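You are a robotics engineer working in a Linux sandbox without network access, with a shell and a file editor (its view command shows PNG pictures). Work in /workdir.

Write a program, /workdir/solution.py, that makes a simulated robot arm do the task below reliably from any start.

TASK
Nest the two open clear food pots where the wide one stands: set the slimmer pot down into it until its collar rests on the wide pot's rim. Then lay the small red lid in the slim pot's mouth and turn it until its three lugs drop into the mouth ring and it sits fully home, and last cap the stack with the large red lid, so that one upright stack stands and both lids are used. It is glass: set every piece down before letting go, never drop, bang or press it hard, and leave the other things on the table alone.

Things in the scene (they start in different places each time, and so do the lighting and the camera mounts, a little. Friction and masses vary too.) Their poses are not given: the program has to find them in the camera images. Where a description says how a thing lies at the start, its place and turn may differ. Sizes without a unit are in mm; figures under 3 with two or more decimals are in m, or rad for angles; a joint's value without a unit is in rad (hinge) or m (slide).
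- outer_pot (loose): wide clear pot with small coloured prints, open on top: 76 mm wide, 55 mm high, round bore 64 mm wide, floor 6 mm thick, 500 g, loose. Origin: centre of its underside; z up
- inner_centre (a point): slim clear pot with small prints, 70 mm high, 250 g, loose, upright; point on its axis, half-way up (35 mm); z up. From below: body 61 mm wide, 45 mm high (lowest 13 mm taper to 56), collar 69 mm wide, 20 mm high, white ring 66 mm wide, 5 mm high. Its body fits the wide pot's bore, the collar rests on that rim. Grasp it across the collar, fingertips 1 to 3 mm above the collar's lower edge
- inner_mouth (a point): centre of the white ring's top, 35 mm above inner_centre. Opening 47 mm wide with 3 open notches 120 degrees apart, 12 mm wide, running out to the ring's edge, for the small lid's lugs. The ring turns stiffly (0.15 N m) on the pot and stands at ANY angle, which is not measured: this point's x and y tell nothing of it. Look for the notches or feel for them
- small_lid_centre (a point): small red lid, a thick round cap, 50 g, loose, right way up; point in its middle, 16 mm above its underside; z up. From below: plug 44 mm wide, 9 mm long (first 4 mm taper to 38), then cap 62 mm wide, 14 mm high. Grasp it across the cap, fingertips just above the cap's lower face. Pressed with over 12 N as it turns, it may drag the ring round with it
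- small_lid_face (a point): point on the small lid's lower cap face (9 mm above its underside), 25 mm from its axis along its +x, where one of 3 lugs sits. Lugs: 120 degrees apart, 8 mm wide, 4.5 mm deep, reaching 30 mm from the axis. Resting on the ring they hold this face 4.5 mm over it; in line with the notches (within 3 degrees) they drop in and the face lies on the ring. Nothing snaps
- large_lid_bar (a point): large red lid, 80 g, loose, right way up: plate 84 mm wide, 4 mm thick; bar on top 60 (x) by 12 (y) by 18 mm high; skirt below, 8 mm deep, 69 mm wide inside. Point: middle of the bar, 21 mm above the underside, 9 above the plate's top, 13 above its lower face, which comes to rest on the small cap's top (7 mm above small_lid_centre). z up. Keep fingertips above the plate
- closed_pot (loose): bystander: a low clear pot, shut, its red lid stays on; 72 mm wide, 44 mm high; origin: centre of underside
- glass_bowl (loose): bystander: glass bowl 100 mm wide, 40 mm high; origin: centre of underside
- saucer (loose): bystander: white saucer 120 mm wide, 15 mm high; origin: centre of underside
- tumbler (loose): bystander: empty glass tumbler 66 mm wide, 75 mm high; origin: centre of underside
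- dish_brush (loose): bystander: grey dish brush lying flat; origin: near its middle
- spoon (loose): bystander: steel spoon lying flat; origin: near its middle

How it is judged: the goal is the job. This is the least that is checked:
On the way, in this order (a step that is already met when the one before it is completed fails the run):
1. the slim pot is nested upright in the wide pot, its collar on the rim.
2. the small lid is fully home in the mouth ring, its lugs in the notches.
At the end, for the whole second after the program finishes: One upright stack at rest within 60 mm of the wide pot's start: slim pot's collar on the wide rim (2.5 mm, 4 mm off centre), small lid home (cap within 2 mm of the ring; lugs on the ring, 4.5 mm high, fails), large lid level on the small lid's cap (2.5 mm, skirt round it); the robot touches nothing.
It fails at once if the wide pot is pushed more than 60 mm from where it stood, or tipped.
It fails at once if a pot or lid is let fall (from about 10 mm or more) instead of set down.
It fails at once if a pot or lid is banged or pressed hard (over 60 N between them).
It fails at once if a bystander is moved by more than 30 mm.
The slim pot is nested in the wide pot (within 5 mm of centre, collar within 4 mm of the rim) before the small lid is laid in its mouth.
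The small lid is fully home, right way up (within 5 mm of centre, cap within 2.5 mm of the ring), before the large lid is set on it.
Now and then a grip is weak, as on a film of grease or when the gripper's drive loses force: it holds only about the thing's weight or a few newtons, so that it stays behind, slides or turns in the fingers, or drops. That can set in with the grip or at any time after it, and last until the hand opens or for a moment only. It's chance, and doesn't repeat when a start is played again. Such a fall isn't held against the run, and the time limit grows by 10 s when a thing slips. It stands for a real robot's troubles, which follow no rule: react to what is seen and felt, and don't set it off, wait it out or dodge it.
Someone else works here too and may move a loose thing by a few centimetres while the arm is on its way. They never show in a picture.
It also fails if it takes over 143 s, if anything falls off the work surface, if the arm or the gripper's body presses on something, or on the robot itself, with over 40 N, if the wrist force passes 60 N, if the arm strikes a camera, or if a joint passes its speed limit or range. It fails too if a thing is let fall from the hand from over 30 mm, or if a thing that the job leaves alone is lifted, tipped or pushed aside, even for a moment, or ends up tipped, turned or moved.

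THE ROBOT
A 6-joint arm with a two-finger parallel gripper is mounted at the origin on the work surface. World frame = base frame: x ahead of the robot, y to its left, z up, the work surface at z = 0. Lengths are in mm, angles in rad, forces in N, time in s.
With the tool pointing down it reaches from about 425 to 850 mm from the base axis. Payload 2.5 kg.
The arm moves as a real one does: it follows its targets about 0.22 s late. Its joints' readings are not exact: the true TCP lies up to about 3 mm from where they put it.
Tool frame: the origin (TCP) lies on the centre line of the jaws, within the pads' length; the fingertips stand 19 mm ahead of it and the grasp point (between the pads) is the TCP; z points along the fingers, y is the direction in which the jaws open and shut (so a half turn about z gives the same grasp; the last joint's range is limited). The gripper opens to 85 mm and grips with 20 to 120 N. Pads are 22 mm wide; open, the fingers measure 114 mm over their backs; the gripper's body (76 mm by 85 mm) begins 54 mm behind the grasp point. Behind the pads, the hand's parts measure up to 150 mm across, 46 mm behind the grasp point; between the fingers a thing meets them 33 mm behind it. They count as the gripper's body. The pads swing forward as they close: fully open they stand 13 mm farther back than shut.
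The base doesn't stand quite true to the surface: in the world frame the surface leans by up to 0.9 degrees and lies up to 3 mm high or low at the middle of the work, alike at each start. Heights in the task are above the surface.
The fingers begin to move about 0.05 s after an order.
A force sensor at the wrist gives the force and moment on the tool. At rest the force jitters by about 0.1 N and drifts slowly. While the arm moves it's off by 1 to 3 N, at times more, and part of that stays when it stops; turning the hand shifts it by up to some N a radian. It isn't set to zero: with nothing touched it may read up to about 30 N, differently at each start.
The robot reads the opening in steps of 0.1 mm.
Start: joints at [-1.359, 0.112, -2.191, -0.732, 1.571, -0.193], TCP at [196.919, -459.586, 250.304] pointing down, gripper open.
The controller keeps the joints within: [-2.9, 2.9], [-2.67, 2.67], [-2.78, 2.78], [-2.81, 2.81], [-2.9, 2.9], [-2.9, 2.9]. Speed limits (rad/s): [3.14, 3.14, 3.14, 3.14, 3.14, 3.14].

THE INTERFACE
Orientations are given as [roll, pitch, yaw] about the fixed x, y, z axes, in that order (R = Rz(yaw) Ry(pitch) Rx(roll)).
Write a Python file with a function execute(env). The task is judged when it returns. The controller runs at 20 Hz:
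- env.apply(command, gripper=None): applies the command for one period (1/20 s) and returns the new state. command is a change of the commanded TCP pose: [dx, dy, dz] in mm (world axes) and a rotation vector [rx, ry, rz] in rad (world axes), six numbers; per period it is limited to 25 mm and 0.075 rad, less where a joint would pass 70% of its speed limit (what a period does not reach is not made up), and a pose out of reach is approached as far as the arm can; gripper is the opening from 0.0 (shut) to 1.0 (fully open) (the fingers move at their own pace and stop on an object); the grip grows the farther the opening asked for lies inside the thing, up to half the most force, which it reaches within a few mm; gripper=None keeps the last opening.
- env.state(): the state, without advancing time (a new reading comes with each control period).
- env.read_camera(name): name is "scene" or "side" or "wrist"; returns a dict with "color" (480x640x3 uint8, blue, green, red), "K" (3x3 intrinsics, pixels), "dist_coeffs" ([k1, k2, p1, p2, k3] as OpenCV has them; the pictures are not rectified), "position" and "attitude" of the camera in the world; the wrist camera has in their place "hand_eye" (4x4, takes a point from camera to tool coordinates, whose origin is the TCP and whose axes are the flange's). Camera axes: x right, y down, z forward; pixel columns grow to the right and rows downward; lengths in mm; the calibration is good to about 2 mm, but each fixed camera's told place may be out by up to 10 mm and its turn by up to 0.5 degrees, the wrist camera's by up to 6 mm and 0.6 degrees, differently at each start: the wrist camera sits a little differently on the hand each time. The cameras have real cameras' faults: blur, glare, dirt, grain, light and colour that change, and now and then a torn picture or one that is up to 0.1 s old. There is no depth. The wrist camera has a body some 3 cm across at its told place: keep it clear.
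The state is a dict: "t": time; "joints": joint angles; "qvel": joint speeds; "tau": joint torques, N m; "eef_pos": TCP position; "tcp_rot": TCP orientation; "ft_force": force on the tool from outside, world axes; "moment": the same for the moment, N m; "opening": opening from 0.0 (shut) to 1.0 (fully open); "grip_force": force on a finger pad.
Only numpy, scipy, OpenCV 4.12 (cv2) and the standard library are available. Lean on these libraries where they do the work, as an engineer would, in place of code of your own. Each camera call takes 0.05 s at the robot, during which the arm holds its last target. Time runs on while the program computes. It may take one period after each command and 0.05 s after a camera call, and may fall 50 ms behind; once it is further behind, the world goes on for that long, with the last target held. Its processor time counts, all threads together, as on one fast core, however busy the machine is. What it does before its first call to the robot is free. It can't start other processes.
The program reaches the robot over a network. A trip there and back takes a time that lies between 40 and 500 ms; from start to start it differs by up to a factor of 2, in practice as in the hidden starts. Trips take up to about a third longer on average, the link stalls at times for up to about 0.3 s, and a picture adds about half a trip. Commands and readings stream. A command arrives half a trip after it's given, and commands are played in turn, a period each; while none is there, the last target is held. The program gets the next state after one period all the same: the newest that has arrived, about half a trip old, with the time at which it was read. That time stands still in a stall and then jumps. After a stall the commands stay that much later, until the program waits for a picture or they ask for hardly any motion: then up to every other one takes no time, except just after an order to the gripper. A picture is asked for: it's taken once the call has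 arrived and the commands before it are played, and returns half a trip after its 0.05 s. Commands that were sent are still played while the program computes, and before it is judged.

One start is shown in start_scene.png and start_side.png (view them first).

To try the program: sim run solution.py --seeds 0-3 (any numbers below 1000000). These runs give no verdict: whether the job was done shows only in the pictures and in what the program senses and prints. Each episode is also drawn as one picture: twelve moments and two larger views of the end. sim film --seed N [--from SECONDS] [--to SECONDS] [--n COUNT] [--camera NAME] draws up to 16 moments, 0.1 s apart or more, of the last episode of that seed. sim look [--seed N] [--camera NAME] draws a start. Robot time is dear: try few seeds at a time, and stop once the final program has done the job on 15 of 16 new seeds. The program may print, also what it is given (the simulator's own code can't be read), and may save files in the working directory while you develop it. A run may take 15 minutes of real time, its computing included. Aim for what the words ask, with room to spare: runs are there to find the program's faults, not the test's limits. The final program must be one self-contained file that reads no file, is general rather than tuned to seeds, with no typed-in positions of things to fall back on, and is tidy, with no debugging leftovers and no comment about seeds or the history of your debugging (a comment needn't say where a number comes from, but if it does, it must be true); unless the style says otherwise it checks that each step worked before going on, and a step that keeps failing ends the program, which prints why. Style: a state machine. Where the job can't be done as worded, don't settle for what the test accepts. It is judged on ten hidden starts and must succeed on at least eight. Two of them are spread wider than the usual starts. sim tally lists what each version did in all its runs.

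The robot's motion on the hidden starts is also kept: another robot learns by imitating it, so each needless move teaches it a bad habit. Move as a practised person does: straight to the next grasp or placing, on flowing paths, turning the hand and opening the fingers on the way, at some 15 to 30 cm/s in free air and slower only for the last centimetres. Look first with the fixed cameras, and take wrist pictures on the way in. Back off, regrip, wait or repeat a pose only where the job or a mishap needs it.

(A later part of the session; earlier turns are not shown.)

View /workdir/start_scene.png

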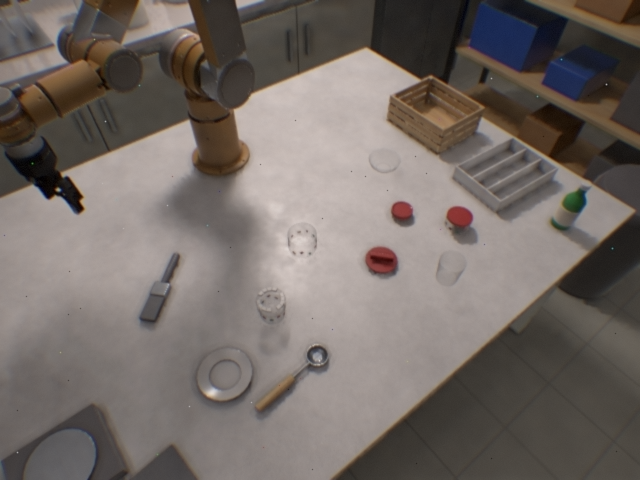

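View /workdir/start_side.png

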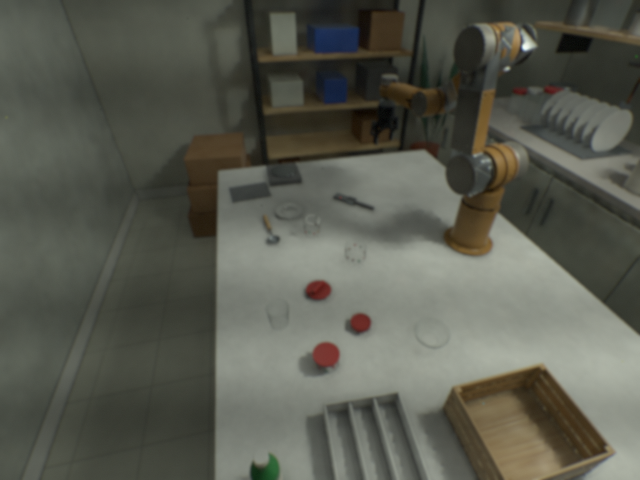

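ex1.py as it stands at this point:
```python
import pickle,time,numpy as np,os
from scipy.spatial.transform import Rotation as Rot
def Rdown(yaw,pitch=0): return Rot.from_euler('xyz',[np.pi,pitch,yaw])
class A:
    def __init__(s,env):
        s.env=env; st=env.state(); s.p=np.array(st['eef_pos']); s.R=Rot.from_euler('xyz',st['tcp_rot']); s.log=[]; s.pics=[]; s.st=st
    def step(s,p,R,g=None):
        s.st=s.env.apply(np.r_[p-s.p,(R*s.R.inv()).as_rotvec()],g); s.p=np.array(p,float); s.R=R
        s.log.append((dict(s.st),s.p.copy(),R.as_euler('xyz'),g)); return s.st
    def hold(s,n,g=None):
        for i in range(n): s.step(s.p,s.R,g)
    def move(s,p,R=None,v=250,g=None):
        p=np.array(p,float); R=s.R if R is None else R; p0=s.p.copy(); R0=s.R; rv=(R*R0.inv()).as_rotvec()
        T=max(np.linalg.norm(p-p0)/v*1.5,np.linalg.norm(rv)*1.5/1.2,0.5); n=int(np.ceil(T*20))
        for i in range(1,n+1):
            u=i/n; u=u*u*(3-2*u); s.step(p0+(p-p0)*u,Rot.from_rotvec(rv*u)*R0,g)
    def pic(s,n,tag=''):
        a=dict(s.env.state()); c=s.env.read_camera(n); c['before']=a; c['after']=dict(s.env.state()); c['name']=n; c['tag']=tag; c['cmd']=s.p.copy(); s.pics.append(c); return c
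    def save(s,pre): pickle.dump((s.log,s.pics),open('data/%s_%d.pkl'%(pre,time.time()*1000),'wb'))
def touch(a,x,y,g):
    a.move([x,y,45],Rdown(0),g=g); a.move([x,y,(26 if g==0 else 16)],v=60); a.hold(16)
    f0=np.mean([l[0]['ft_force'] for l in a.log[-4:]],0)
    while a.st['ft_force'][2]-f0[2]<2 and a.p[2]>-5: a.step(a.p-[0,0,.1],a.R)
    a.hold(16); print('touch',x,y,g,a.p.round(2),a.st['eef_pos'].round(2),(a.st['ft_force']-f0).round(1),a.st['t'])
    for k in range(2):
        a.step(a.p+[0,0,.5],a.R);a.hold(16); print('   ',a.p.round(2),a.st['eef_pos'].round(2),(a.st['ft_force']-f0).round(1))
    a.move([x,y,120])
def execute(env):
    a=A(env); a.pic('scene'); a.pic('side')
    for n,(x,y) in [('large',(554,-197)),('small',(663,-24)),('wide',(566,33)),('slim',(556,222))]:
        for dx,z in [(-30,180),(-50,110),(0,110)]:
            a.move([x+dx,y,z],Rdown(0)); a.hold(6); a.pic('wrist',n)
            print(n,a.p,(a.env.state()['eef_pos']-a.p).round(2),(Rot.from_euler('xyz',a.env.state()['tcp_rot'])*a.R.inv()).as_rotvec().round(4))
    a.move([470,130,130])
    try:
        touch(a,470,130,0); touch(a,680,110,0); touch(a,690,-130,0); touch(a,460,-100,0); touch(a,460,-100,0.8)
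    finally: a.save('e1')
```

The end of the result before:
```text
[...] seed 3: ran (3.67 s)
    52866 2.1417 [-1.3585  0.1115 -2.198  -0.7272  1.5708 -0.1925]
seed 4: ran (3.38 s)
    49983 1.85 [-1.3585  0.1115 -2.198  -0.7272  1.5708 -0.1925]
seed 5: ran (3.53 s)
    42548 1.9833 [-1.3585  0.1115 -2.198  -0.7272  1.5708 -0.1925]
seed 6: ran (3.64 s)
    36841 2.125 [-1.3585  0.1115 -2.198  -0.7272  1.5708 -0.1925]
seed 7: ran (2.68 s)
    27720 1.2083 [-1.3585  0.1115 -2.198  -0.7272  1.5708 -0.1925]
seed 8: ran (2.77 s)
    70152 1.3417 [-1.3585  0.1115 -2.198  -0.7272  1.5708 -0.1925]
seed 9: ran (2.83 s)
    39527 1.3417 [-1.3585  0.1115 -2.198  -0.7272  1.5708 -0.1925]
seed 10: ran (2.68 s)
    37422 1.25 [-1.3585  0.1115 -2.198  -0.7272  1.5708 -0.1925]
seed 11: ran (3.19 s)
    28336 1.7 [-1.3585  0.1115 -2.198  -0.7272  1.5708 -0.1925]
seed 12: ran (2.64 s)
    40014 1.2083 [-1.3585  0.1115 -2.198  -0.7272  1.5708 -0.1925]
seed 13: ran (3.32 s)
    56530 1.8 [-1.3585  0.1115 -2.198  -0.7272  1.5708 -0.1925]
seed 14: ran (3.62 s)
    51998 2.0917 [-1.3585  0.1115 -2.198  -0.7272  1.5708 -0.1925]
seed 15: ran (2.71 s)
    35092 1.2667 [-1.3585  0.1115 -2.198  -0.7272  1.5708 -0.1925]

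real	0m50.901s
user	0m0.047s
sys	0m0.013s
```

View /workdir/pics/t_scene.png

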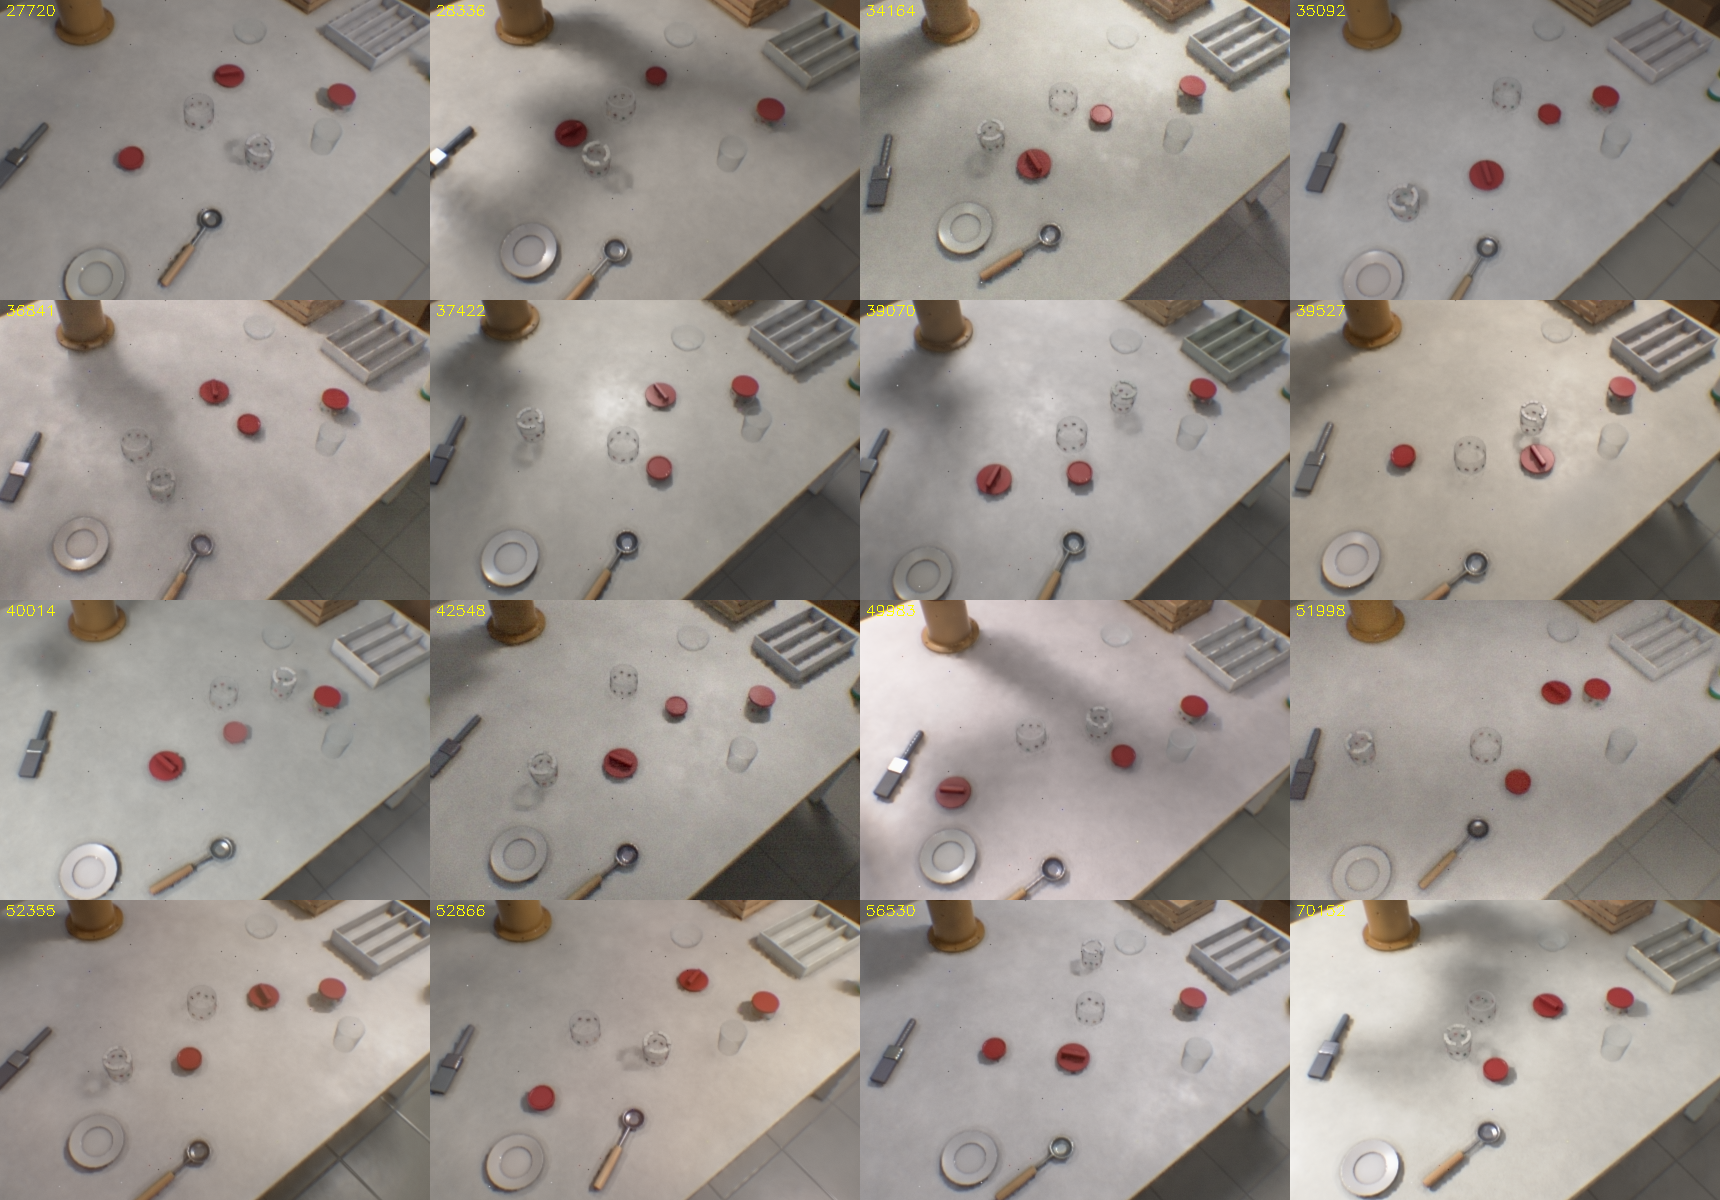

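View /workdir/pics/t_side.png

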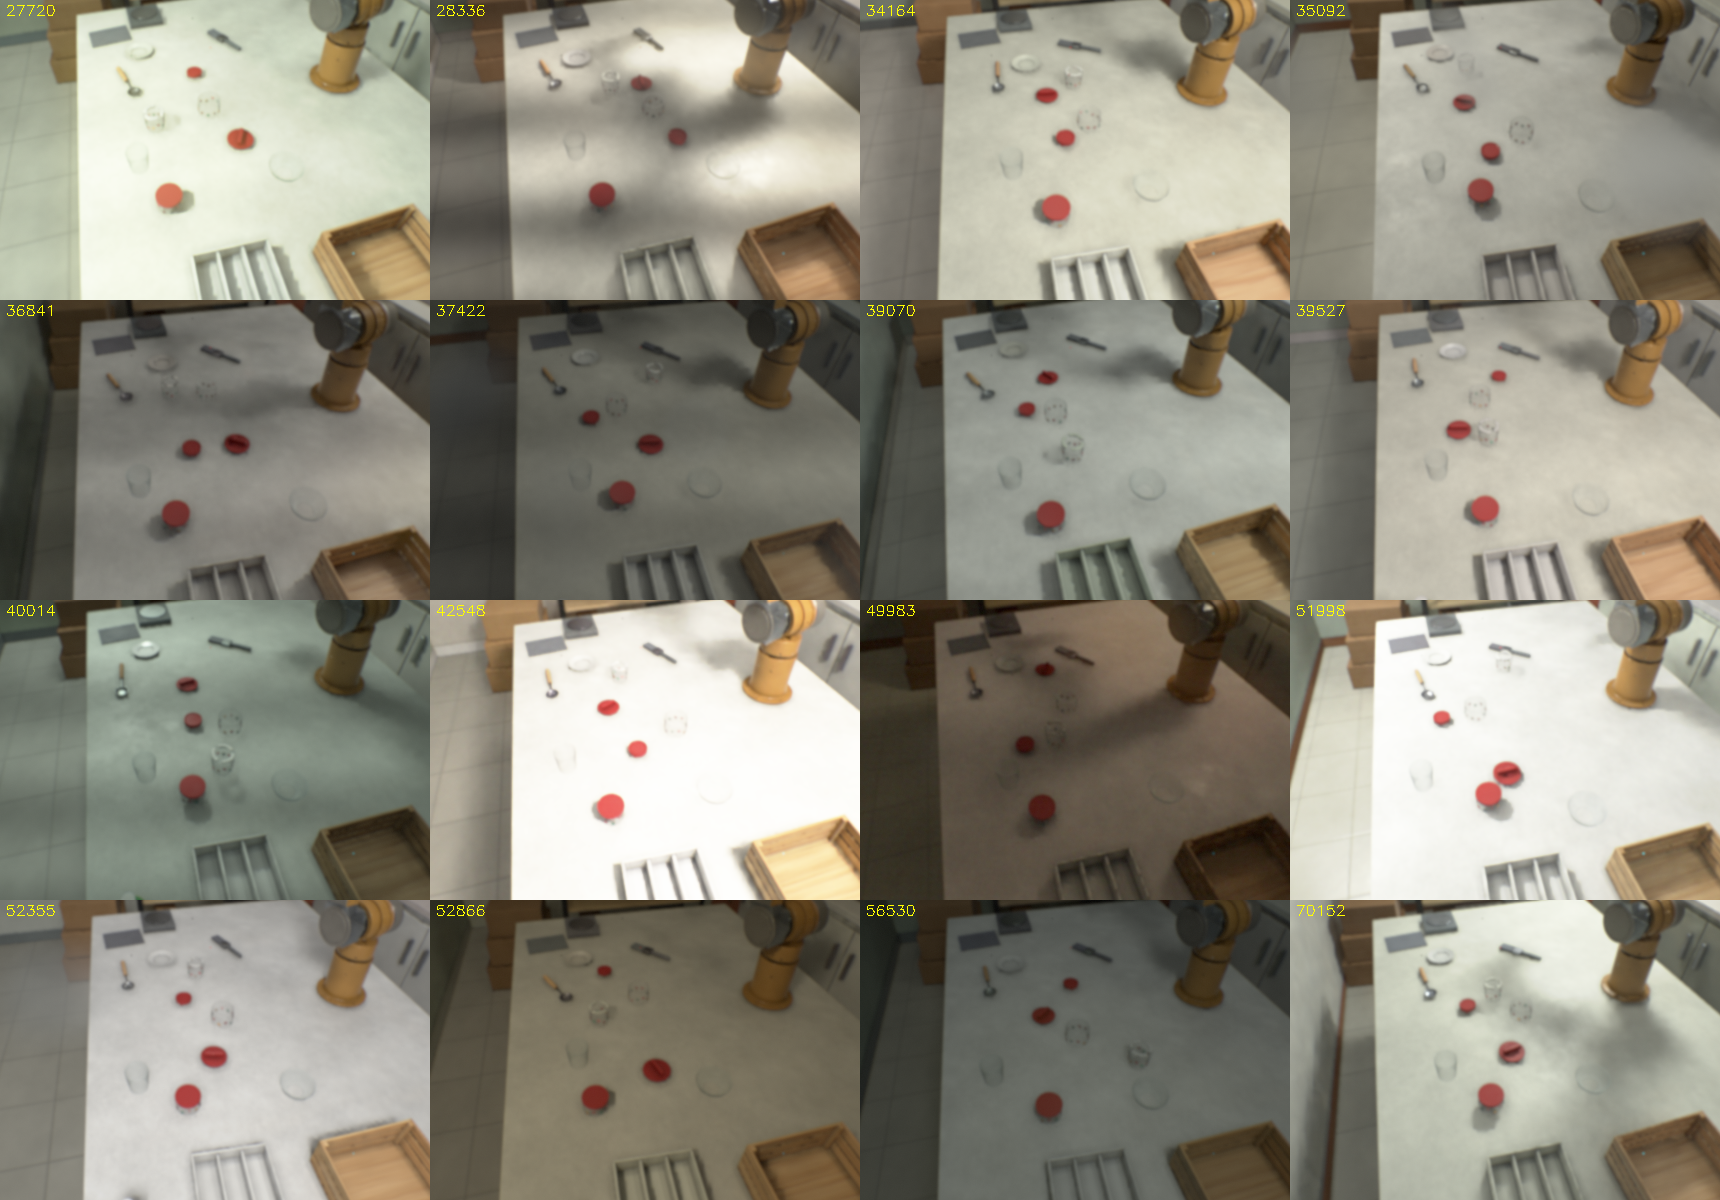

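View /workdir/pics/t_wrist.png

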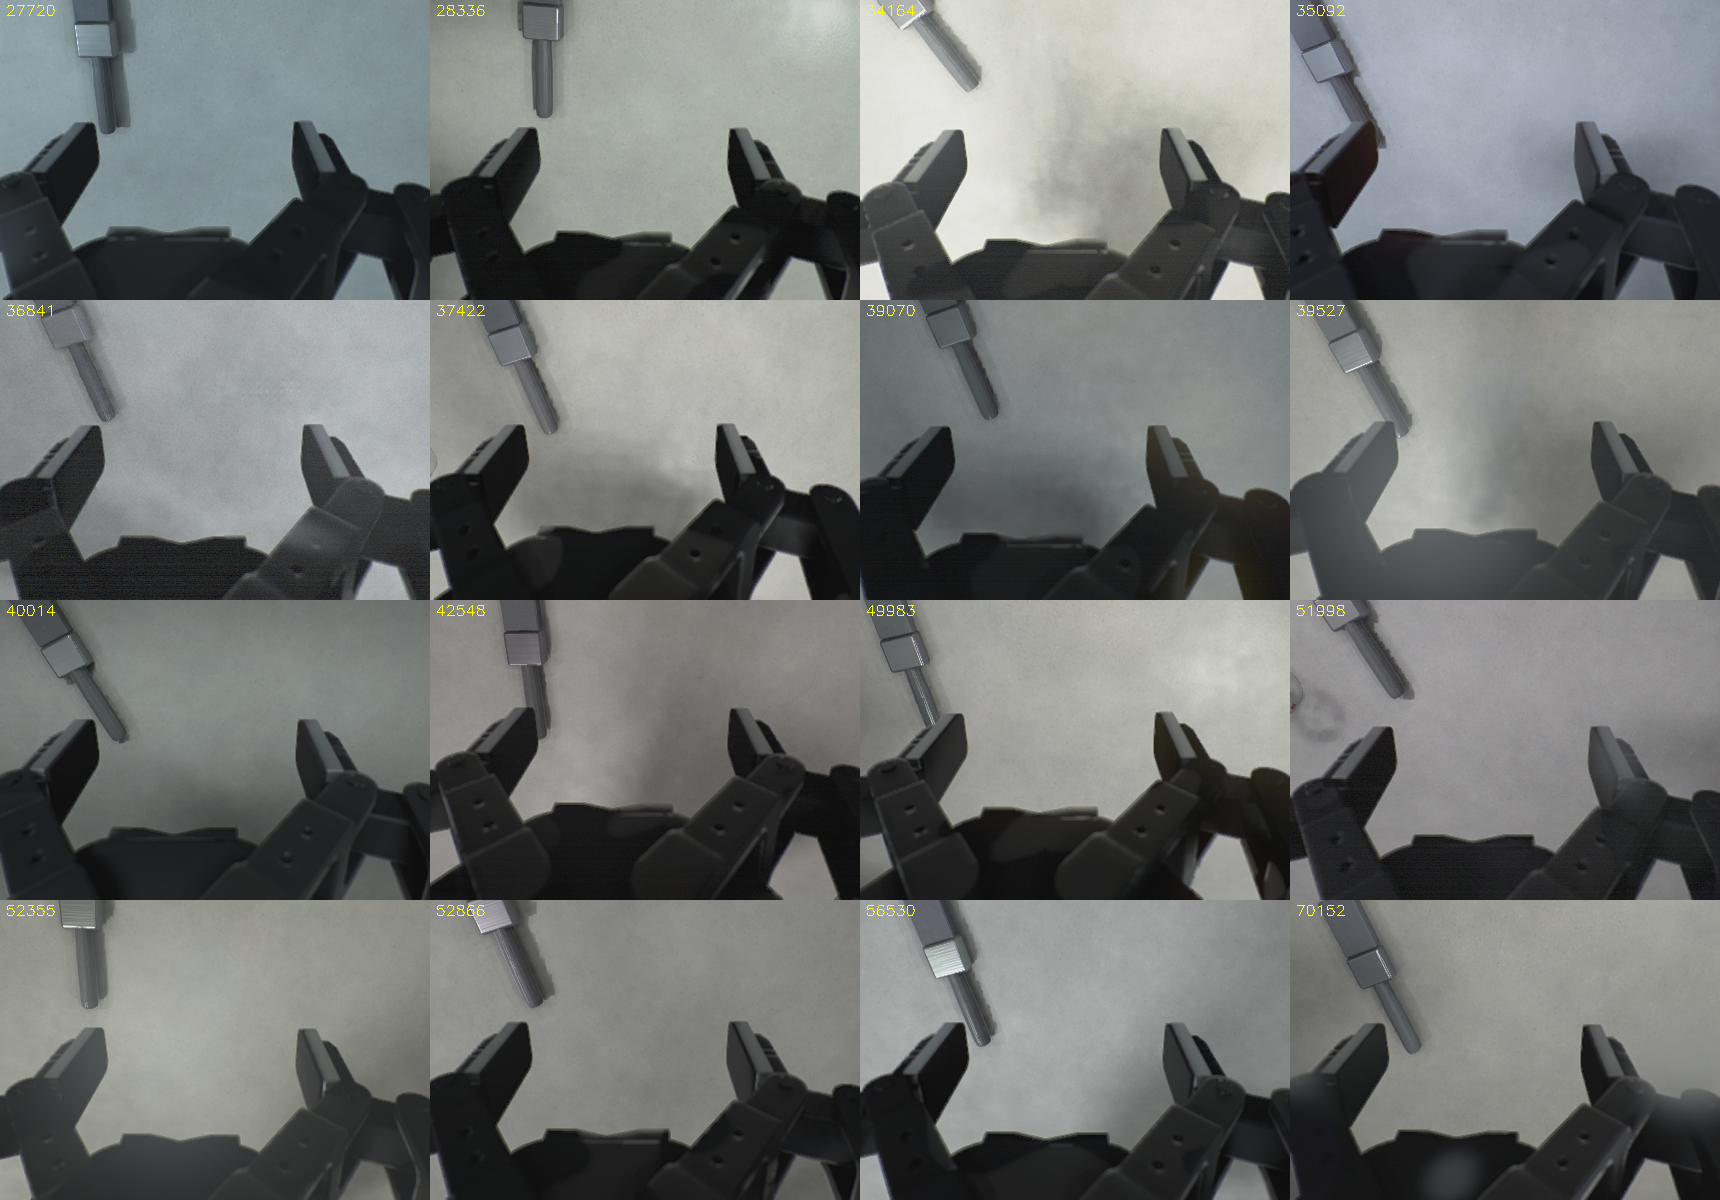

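```bash
cd /workdir; cat > an4.py <<'E'
import pickle,glob,numpy as np,cv2
from scipy.spatial.transform import Rotation as Rot
from scipy.optimize import least_squares
np.set_printoptions(suppress=True,precision=2,linewidth=200)
log,pics=pickle.load(open(sorted(glob.glob('data/e1_*'))[-1],'rb'))
w=[p for p in pics if p['name']=='wrist']
# triangulate prints
def rays(p,uv):
    n=cv2.undistortPoints(np.array(uv,float)[:,None],p['K'],np.array(p['dist_coeffs']))[:,0]
    R=Rot.from_euler('xyz',p['after']['tcp_rot']).as_matrix(); H=p['hand_eye'].copy(); H[:3,3]+=[4,3,0]
    d=np.c_[n,np.ones(len(n))]@(R@H[:3,:3]).T
    return p['after']['eef_pos']+R@H[:3,3], d/np.linalg.norm(d,axis=1)[:,None]
R_=[]
for i,p in enumerate(w):
    L=np.log(cv2.GaussianBlur(p['color'].astype(np.float32),(0,0),.8)+8); c=L-L.mean(2,keepdims=True); c-=cv2.medianBlur(((c*100)+128).clip(0,255).astype(np.uint8),31)/100-1.28
    m=np.linalg.norm(c,axis=2)
    n,lab,st,ce=cv2.connectedComponentsWithStats((m>.11).astype(np.uint8))
    k=[j for j in range(1,n) if 12<st[j,4]<150]
    if k:
        o,d=rays(p,ce[k]); R_+=[(i,o,x) for x in d]
from scipy.spatial import cKDTree
P=[]
for a in range(len(R_)):
    for b in range(a):
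        i,o,d=R_[a]; j,q,e=R_[b]
        if i==j or abs(d@e)>.97: continue
        t=np.linalg.lstsq(np.c_[d,-e],q-o,rcond=None)[0]; x=o+t[0]*d; y=q+t[1]*e
        if np.linalg.norm(x-y)<1.2 and 0<x[2]<60: P.append((x+y)/2)
P=np.array(P)
for c,r in [((566,33),38),((556,222),30.5)]:
    Q=P[np.linalg.norm(P[:,:2]-c,axis=1)<60]; T=cKDTree(Q); cnt=np.array([len(x) for x in T.query_ball_point(Q,2)]); out=[]
    while cnt.max()>=3:
        k=cnt.argmax(); out.append(np.r_[Q[T.query_ball_point(Q[k],2)].mean(0),cnt[k]]); cnt[T.query_ball_point(Q[k],7)]=0
    out=np.array(out); f=least_squares(lambda v:np.linalg.norm(out[:,:2]-v[:2],axis=1)-v[2],[*c,r],loss='cauchy').x; print(f)
    a=np.degrees(np.arctan2(*(out[:,:2]-f[:2]).T[::-1])); o=np.argsort(a)
    print(np.c_[a,np.linalg.norm(out[:,:2]-f[:2],axis=1),out[:,2:]][o])
E
python3 an4.py
```

```text
[566.91  31.39  36.15]
[[119.57  36.15  24.95   3.  ]]
Traceback (most recent call last):
  File "/workdir/an4.py", line 34, in <module>
    out=np.array(out); f=least_squares(lambda v:np.linalg.norm(out[:,:2]-v[:2],axis=1)-v[2],[*c,r],loss='cauchy').x; print(f)
                         ~~~~~~~~~~~~~^^^^^^^^^^^^^^^^^^^^^^^^^^^^^^^^^^^^^^^^^^^^^^^^^^^^^^^^^^^^^^^^^^^^^^^^^^^
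  File "/workdir/an4.py", line 34, in <lambda>
    out=np.array(out); f=least_squares(lambda v:np.linalg.norm(out[:,:2]-v[:2],axis=1)-v[2],[*c,r],loss='cauchy').x; print(f)
                                                               ~~~^^^^^^
IndexError: too many indices for array: array is 1-dimensional, but 2 were indexed
```

```bash
cd /workdir; cat > an5.py <<'E'
import pickle,glob,numpy as np,cv2,time
from scipy.spatial.transform import Rotation as Rot
np.set_printoptions(suppress=True,precision=2,linewidth=200)
class View:
    def __init__(s,c):
        s.K=np.array(c['K']); s.img=cv2.undistort(c['color'],s.K,np.array(c['dist_coeffs'])); s.R=Rot.from_euler('xyz',c['attitude']).as_matrix(); s.t=np.array(c['position'])
    def plan(s,im,z,o,step,shape):
        H=s.K@s.R.T@np.array([[0,step,o[0]-s.t[0]],[step,0,o[1]-s.t[1]],[0,0,z-s.t[2]]])
        return cv2.warpPerspective(im,H,shape[::-1],flags=cv2.INTER_LINEAR|cv2.WARP_INVERSE_MAP)
f=sorted(glob.glob('data/g_*')); o=[pickle.load(open(g,'rb')) for g in f]
rows=[]
for x in o:
    t=[]
    for n in ['scene','side']:
        v=View(x[n]); g=np.log(v.img.astype(np.float32).mean(2)+10)
        g=cv2.medianBlur(g,3) if n=='scene' else cv2.GaussianBlur(g,(0,0),.7)
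        b=cv2.morphologyEx(g,cv2.MORPH_BLACKHAT,cv2.getStructuringElement(cv2.MORPH_ELLIPSE,(7,7)))
        t.append(v.plan(b,25,(350,-450),2,(240,460)))
    rows.append(np.clip(np.dstack([t[1]*2500,t[0]*1200,t[0]*1200]),0,255).astype(np.uint8))
cv2.imwrite('pics/t0.png',np.vstack([np.hstack(rows[i*4:i*4+4]) for i in range(4)]))
E
python3 an5.py
```

View /workdir/pics/t0.png

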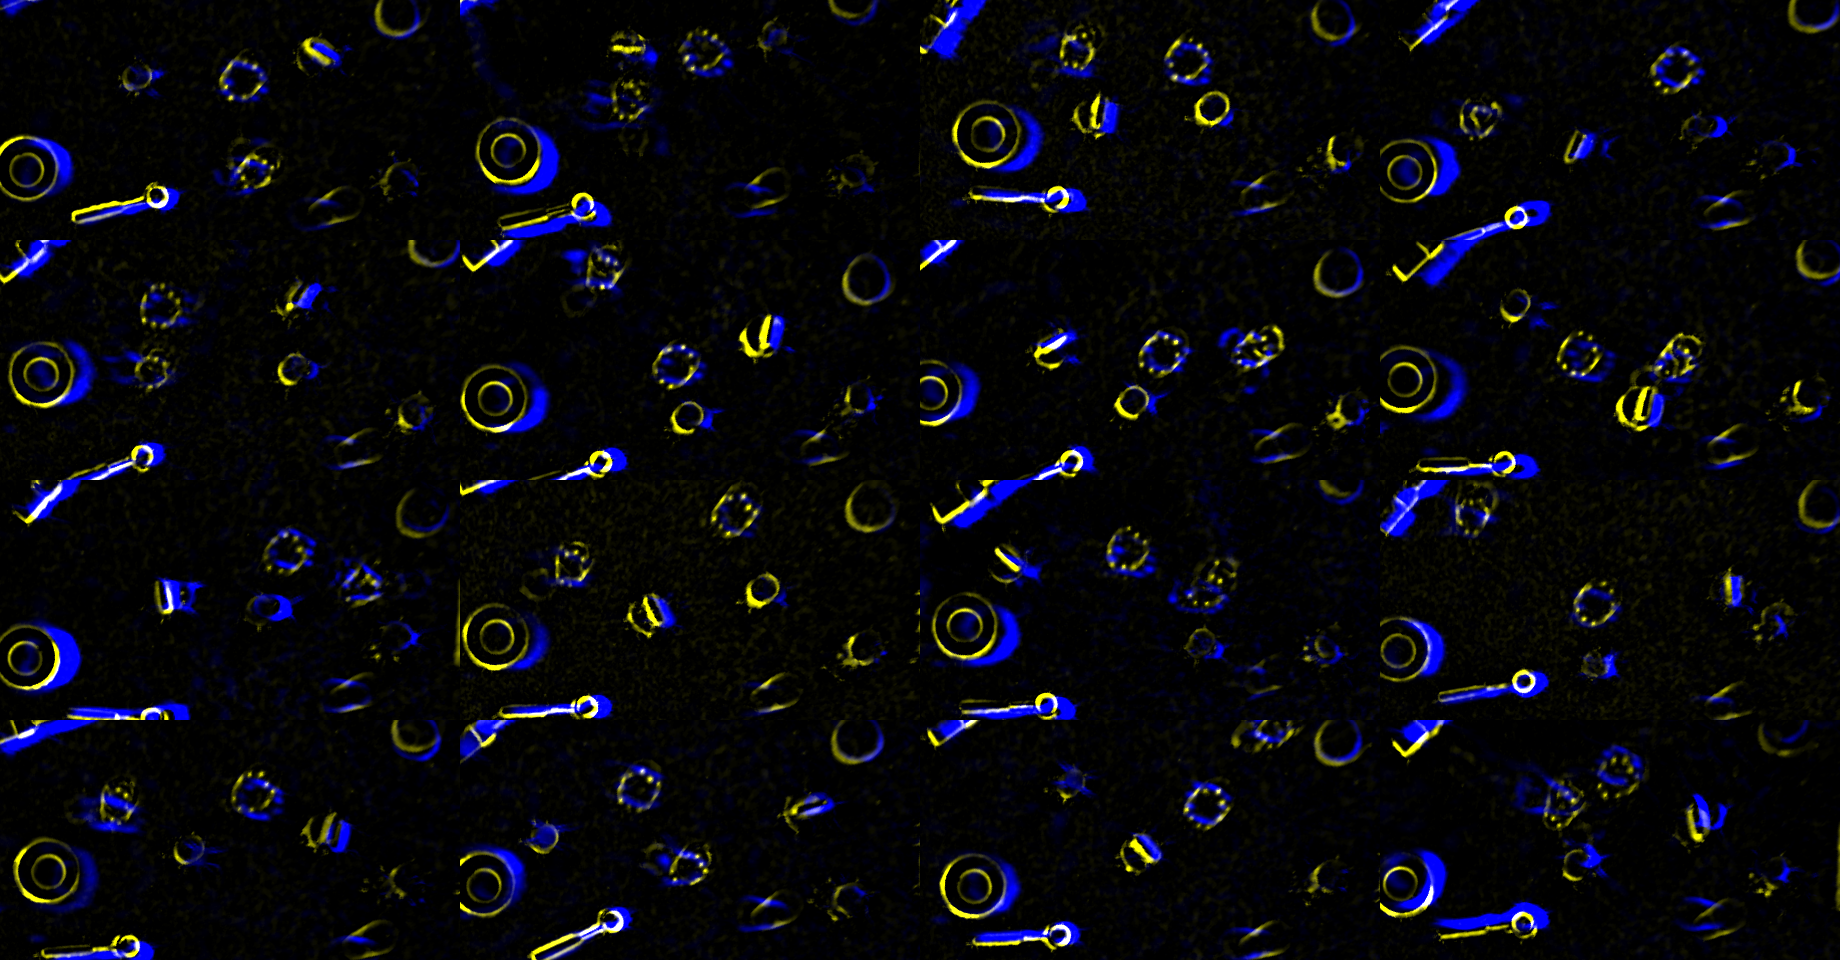

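```bash
cd /workdir; sed -i "s/s.p=np.array(st\['eef_pos'\]); s.R=Rot.from_euler('xyz',st\['tcp_rot'\])/s.p=np.array([196.919,-459.586,250.304]); s.R=Rdown(-1.166)/" lib0.txt
cat lib0.txt > ex2.py; cat >> ex2.py <<'E'
def execute(env):
    a=A(env); a.pic('scene'); a.pic('side')
    def look(n,x,y,dx,z,yaw,pitch=0,roll=0):
        R=Rdown(yaw)*Rot.from_euler('yx',[pitch,roll])
        a.move([x+dx*np.cos(yaw),y+dx*np.sin(yaw),z],R); a.hold(10); a.pic('wrist',n); s=env.state()
        print(n,a.p.round(),(s['eef_pos']-a.p).round(2),(Rot.from_euler('xyz',s['tcp_rot'])*a.R.inv()).as_rotvec().round(4),s['joints'].round(2),s['ft_force'].round(1))
    try:
        for yaw in [-2,-1,0,1,2]: look('large',554,-197,-30,70,yaw)
        look('small',663,-24,-30,140,2)
        for yaw in [2,1,0,-1,-2]: look('small',663,-24,-30,85,yaw)
        look('small',663,-24,-30,100,-1.5,-.55)
        look('small',663,-24,-30,100,-.5,-.55)
        for yaw in [-2,0,2]: look('wide',566,33,-60,125,yaw)
        look('wide',566,33,-20,125,1.5,-.55)
        for yaw in [2,0,-2]: look('slim',556,222,-30,125,yaw)
        look('slim',556,222,-20,135,-1.5,-.55)
        for g in [.81,.73,.14]:
            a.hold(25,g); a.pic('wrist','g')
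    finally: a.save('e2')
E
time sim run ex2.py --seeds 1
cat > an6.py <<'E'
import pickle,glob,numpy as np,cv2
log,pics=pickle.load(open(sorted(glob.glob('data/e2_*'))[-1],'rb'))
w=[p['color'] for p in pics if p['name']=='wrist']
cv2.imwrite('pics/t0.png',np.vstack([np.hstack([w[i] for i in r]) for r in [(1,7,11),(12,16,17),(20,21,23)]]))
E
python3 an6.py
```

View /workdir/pics/t0.png

```text
seed 1: ran (69.29 s)
  peaks (forces smoothed over 0.04 s; joint_speed as a share of its limit): {'wrist_N': 0.94, 'joint_speed': 0.41}
  printed:
    large [ 566. -170.   70.] [-0.04 -0.08  0.04] [-0.     -0.0001 -0.0001] [-0.45  0.78 -2.   -1.21  1.57  1.55] [  1.1 -10.   -4.4]
    large [ 538. -172.   70.] [ 0.01  0.01 -0.04] [ 0.      0.0001 -0.0001] [-0.48  0.75 -2.09 -1.28  1.57  0.52] [  1.9 -10.   -4.3]
    large [ 524. -197.   70.] [0.01 0.02 0.01] [-0.     -0.     -0.0001] [-0.53  0.75 -2.11 -1.29  1.57 -0.53] [ 2.2 -9.3 -4.5]
    large [ 538. -222.   70.] [0.   0.02 0.07] [-0.0001 -0.0002 -0.0001] [-0.56  0.77 -2.03 -1.23  1.57 -1.56] [ 1.6 -8.9 -4.2]
    large [ 566. -224.   70.] [-0.02  0.   -0.02] [ 0.      0.     -0.0001] [-0.53  0.8  -1.93 -1.16  1.57 -2.53] [ 0.4 -9.3 -4.6]
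    small [675. -51. 140.] [-0.1  -0.18 -0.05] [ 0.      0.0001 -0.0003] [-0.22  0.74 -1.65 -0.82  1.57 -2.22] [ 1.3 -9.6 -4.6]
    small [675. -51.  85.] [ 0.17 -0.01  0.34] [-0.0001 -0.0005  0.    ] [-0.22  0.86 -1.66 -0.95  1.57 -2.22] [ 1.2 -9.5 -4.7]
    small [647. -49.  85.] [-0.    0.03 -0.05] [0.     0.0001 0.0002] [-0.22  0.82 -1.78 -1.02  1.57 -1.22] [ 1.8 -9.1 -4.2]
    small [633. -24.  85.] [ 0.01 -0.05  0.02] [-0. -0.  0.] [-0.19  0.79 -1.84 -1.06  1.57 -0.19] [ 2.  -9.4 -4.8]
    small [647.   1.  85.] [ 0.   -0.04  0.08] [-0.0001 -0.0002  0.0002] [-0.15  0.81 -1.79 -1.03  1.57  0.85] [  2.  -10.1  -4.6]
    small [675.   3.  85.] [-0.02 -0.   -0.01] [-0.      0.      0.0001] [-0.14  0.86 -1.67 -0.96  1.57  1.86] [ 1.5 -9.9 -4.6]
    small [661.   6. 100.] [-0.06  0.09 -0.1 ] [-0.0001  0.0002  0.0001] [-0.3   0.8  -1.64 -0.65  2.08  1.14] [  1.5 -10.3  -4.7]
    small [637. -10. 100.] [-0.01 -0.04  0.01] [ 0.0001 -0.     -0.0003] [-0.22  0.87 -1.2   0.03  1.72  0.24] [ 1.9 -9.7 -4.6]
    wide [591.  88. 125.] [ 0.37 -0.06  0.89] [ 0.0002 -0.0015  0.    ] [-0.01  0.63 -1.98 -1.04  1.57  1.99] [ 1.6 -9.9 -4. ]
    wide [506.  33. 125.] [0.03 0.02 0.01] [-0.     -0.     -0.0001] [-0.12  0.51 -2.3  -1.23  1.57 -0.12] [ 1.6 -9.8 -4.7]
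    wide [591. -22. 125.] [-0.04  0.03  0.  ] [ 0.     -0.     -0.0001] [-0.2   0.63 -2.   -1.05  1.57 -2.2 ] [ 1.  -9.4 -4.5]
    wide [565.  13. 125.] [-0.01 -0.07 -0.05] [ 0.0001  0.0001 -0.0001] [ 0.05  0.66 -2.02 -1.03  1.03 -1.43] [ 1.5 -9.6 -4.5]
    slim [568. 195. 125.] [-0.   -0.15  0.01] [-0.0003 -0.0001 -0.0003] [ 0.17  0.64 -1.96 -1.03  1.57 -1.83] [ 1.1 -9.5 -4.5]
    slim [526. 222. 125.] [ 0.   -0.02 -0.04] [-0.      0.0001  0.0001] [ 0.23  0.59 -2.07 -1.1   1.57  0.23] [ 1.7 -9.3 -4.4]
    slim [568. 249. 125.] [-0.01 -0.01  0.02] [ 0.     -0.0001  0.0001] [ 0.26  0.67 -1.89 -0.99  1.57  2.26] [  1.2 -10.4  -4.6]
    slim [555. 242. 135.] [0.02 0.07 0.02] [-0.0001 -0.0001  0.    ] [ 0.06  0.66 -2.05 -1.14  2.12  1.56] [  1.2 -10.4  -4.8]
seed 1 drawn, picture: /workdir/pics/film_20_1.png
1 run

real	1m36.632s
user	0m0.044s
sys	0m0.004s
```

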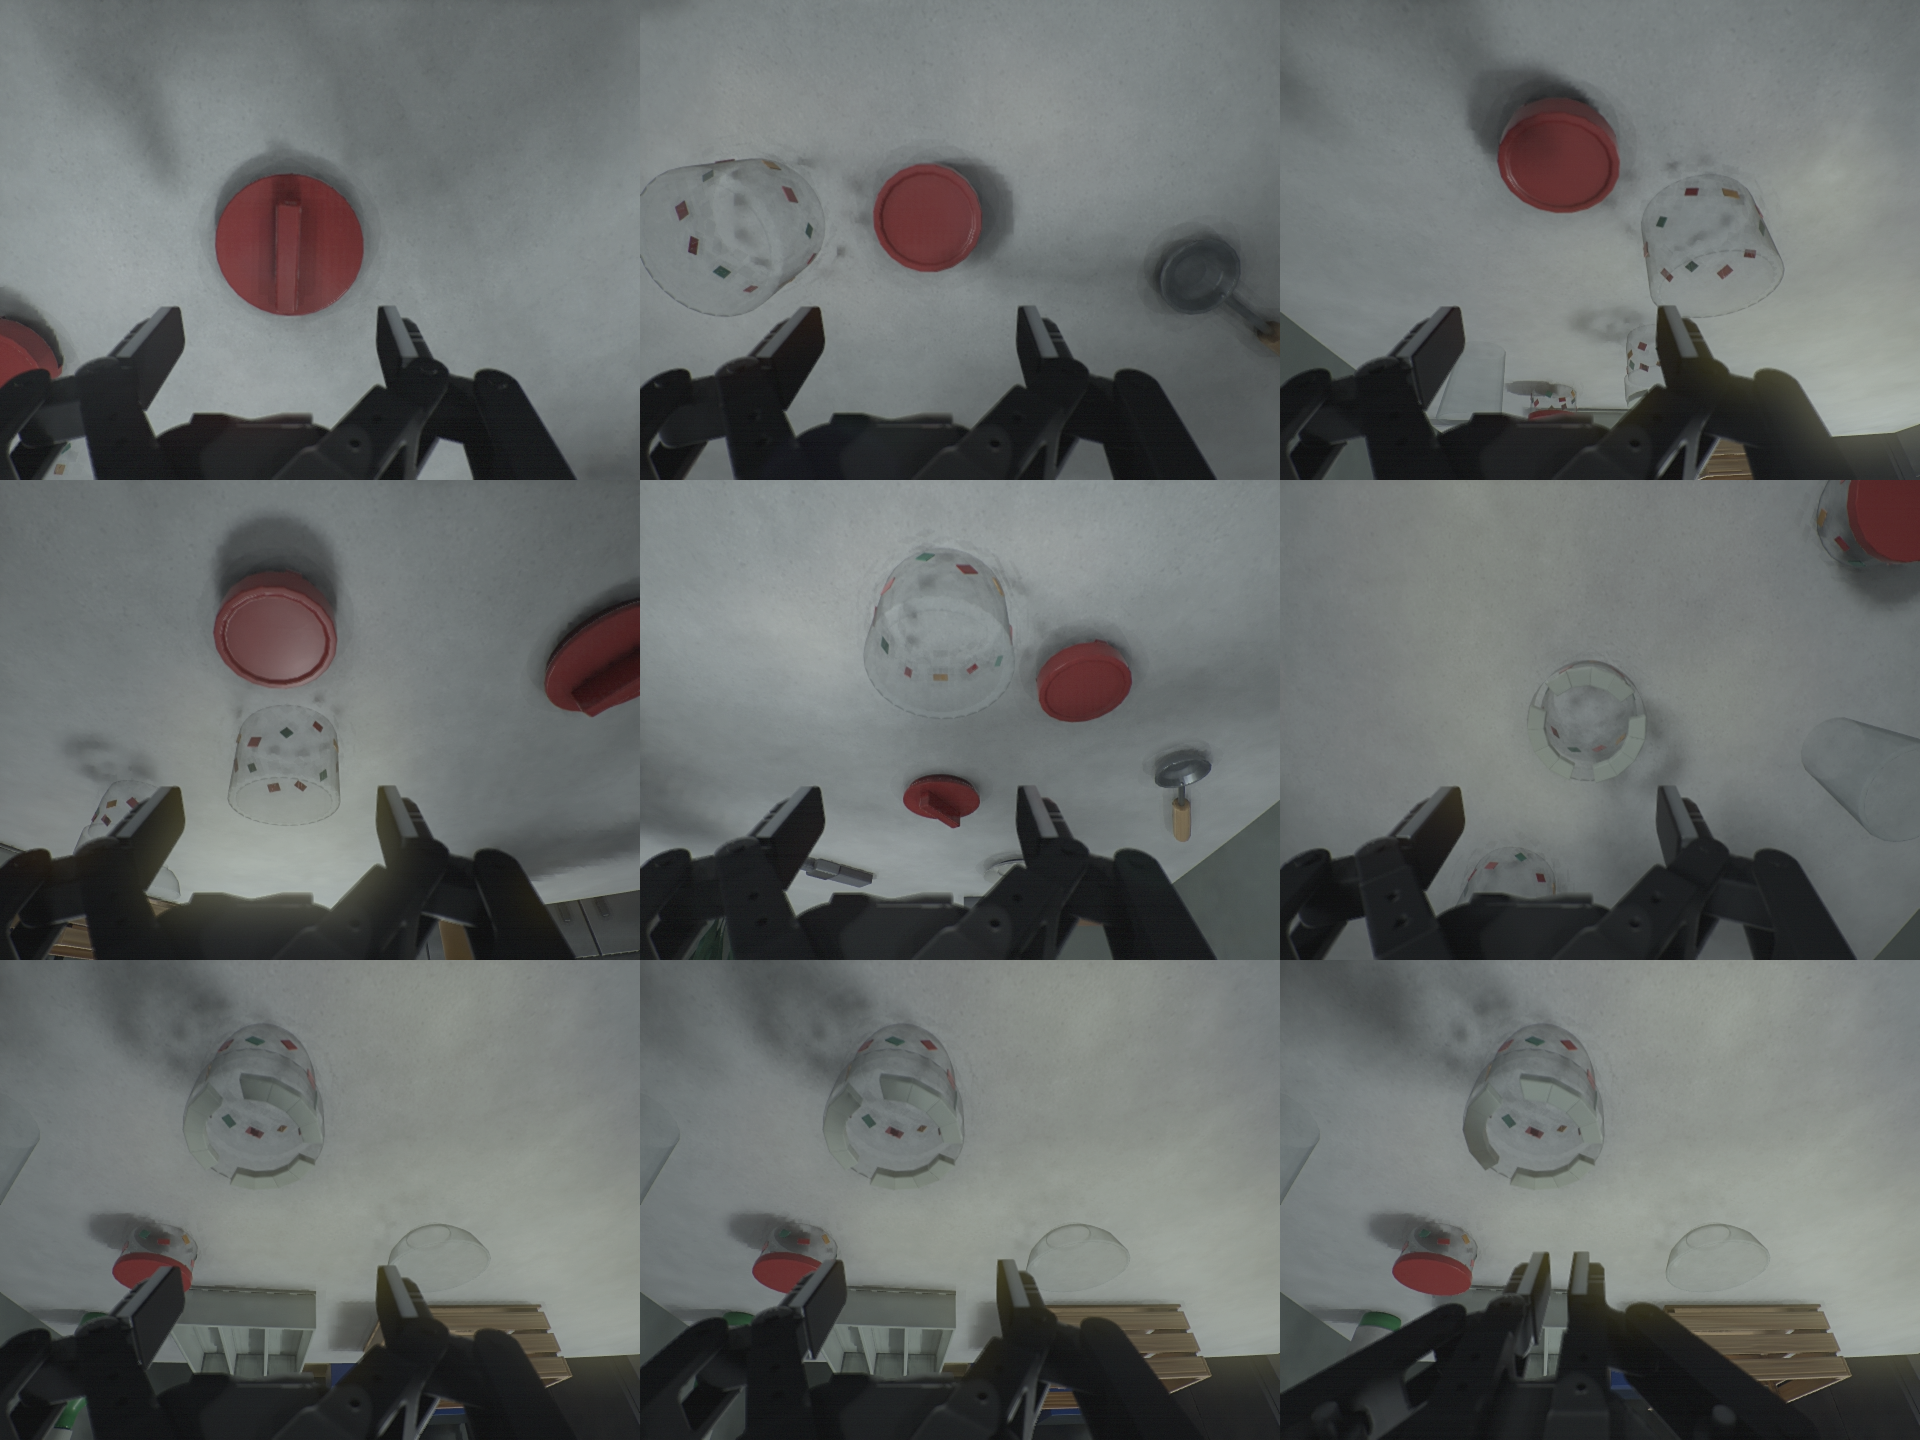

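```bash
cd /workdir; cat > ba.py <<'E'
import pickle,glob,numpy as np,cv2,sys
from scipy.spatial.transform import Rotation as Rot
from scipy.optimize import least_squares
from scipy.ndimage import map_coordinates
np.set_printoptions(suppress=True,precision=2,linewidth=200)
def load(pre):
    log,pics=pickle.load(open(sorted(glob.glob('data/%s_*'%pre))[-1],'rb')); w=[p for p in pics if p['name']=='wrist']
    for p in w:
        p['u']=cv2.undistort(p['color'],p['K'],np.array(p['dist_coeffs'])); f=p['u'].astype(np.float32)
        p['red']=cv2.GaussianBlur(f[...,2]-f[...,1],(0,0),.7)
    return w
def cam(p,h):
    R=Rot.from_euler('xyz',p['after']['tcp_rot']).as_matrix(); H=p['hand_eye']
    return R@Rot.from_rotvec(np.radians(h[3:6])).as_matrix()@H[:3,:3], p['after']['eef_pos']+R@(H[:3,3]+h[:3])
def proj(p,h,X):
    R,t=cam(p,h); c=(X-t)@R; K=p['K']; return c[:,:2]/c[:,2:]*[K[0,0],K[1,1]]+K[:2,2]
def ray(p,h,uv):
    R,t=cam(p,h); return t,np.c_[uv,np.ones(len(uv))]@np.linalg.inv(p['K']).T@R.T
def plane(x,y): return .77+.0108*(x-471)-.0033*(y-126)
if __name__=='__main__':
  w=load('e2'); w1=load('e1')
  geo=[(42,8,12),(31,9,23)]
  obs=[]
  c0=np.array([[554,-197,0.],[663,-24,0]])
  for k,ims in enumerate([w[0:5]+w1[0:3]+[w1[6]],w[5:13]+w1[3:7]+[w1[8],w[16]]]):
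    for p in ims:
        uv=proj(p,np.zeros(6),c0[k:k+1]+[0,0,15])[0].astype(int); m=p['red']>.5*np.median(p['red'][uv[1]-9:uv[1]+9,uv[0]-9:uv[0]+9])
        cs=cv2.findContours(m.astype(np.uint8),cv2.RETR_EXTERNAL,cv2.CHAIN_APPROX_NONE)[0]
        c=[c for c in cs if cv2.pointPolygonTest(c,(float(uv[0]),float(uv[1])),False)>0][0][::3,0].astype(float)
        n=c-c.mean(0); n/=np.linalg.norm(n,axis=1)[:,None]; s=np.arange(-4,4.01,.25); q=c[:,None]+n[:,None]*s[:,None]
        v=map_coordinates(p['red'],[q[...,1],q[...,0]],order=1); g=np.maximum(-np.gradient(v,axis=1),0)**2
        obs.append((p,k,c+n*((g*s).sum(1)/g.sum(1))[:,None]))
  def res(x):
    out=[]
    for p,k,uv in obs:
        t,d=ray(p,x[:6],uv); c=x[6+k*4:10+k*4]; r,z0,z1=geo[k]
        e=[np.linalg.norm((t+d*((z+c[2]-t[2])/d[:,2:]))[:,:2]-c[:2],axis=1)-r-c[3] for z in np.linspace(z0,z1,5)]
        out.append(np.min(e,0))
    return out
  s=least_squares(lambda x:np.concatenate(res(x)),np.r_[np.zeros(6),c0[0],0,c0[1],0],loss='soft_l1',f_scale=.4)
  print(s.x,[plane(*s.x[i:i+2]) for i in (6,10)]); print(np.array([[r.mean(),r.std()] for r in res(s.x)]).T)
  np.save('data/h1.npy',s.x)
E
python3 ba.py
```

```text
[   4.95    4.39    3.29    0.07   -0.06   -0.05  546.57 -187.      0.44   -0.4   664.93  -20.82    1.93   -0.98] [np.float64(2.6190268862076356), np.float64(3.3489093883774324)]
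[[ 0.04  0.03 -0.02 -0.03  0.15 -0.01 -0.2  -0.04 -0.22  0.23  0.07  0.07 -0.03 -0.12  0.01 -1.56 -0.19  0.22 -0.05 -0.36  0.19  0.51  0.12]
 [ 0.18  0.18  0.19  0.11  0.17  0.48  0.59  0.55  0.34  0.24  0.39  0.44  0.44  0.48  0.4   2.38  0.73  0.56  0.8   0.78  1.56  1.81  0.78]]
```

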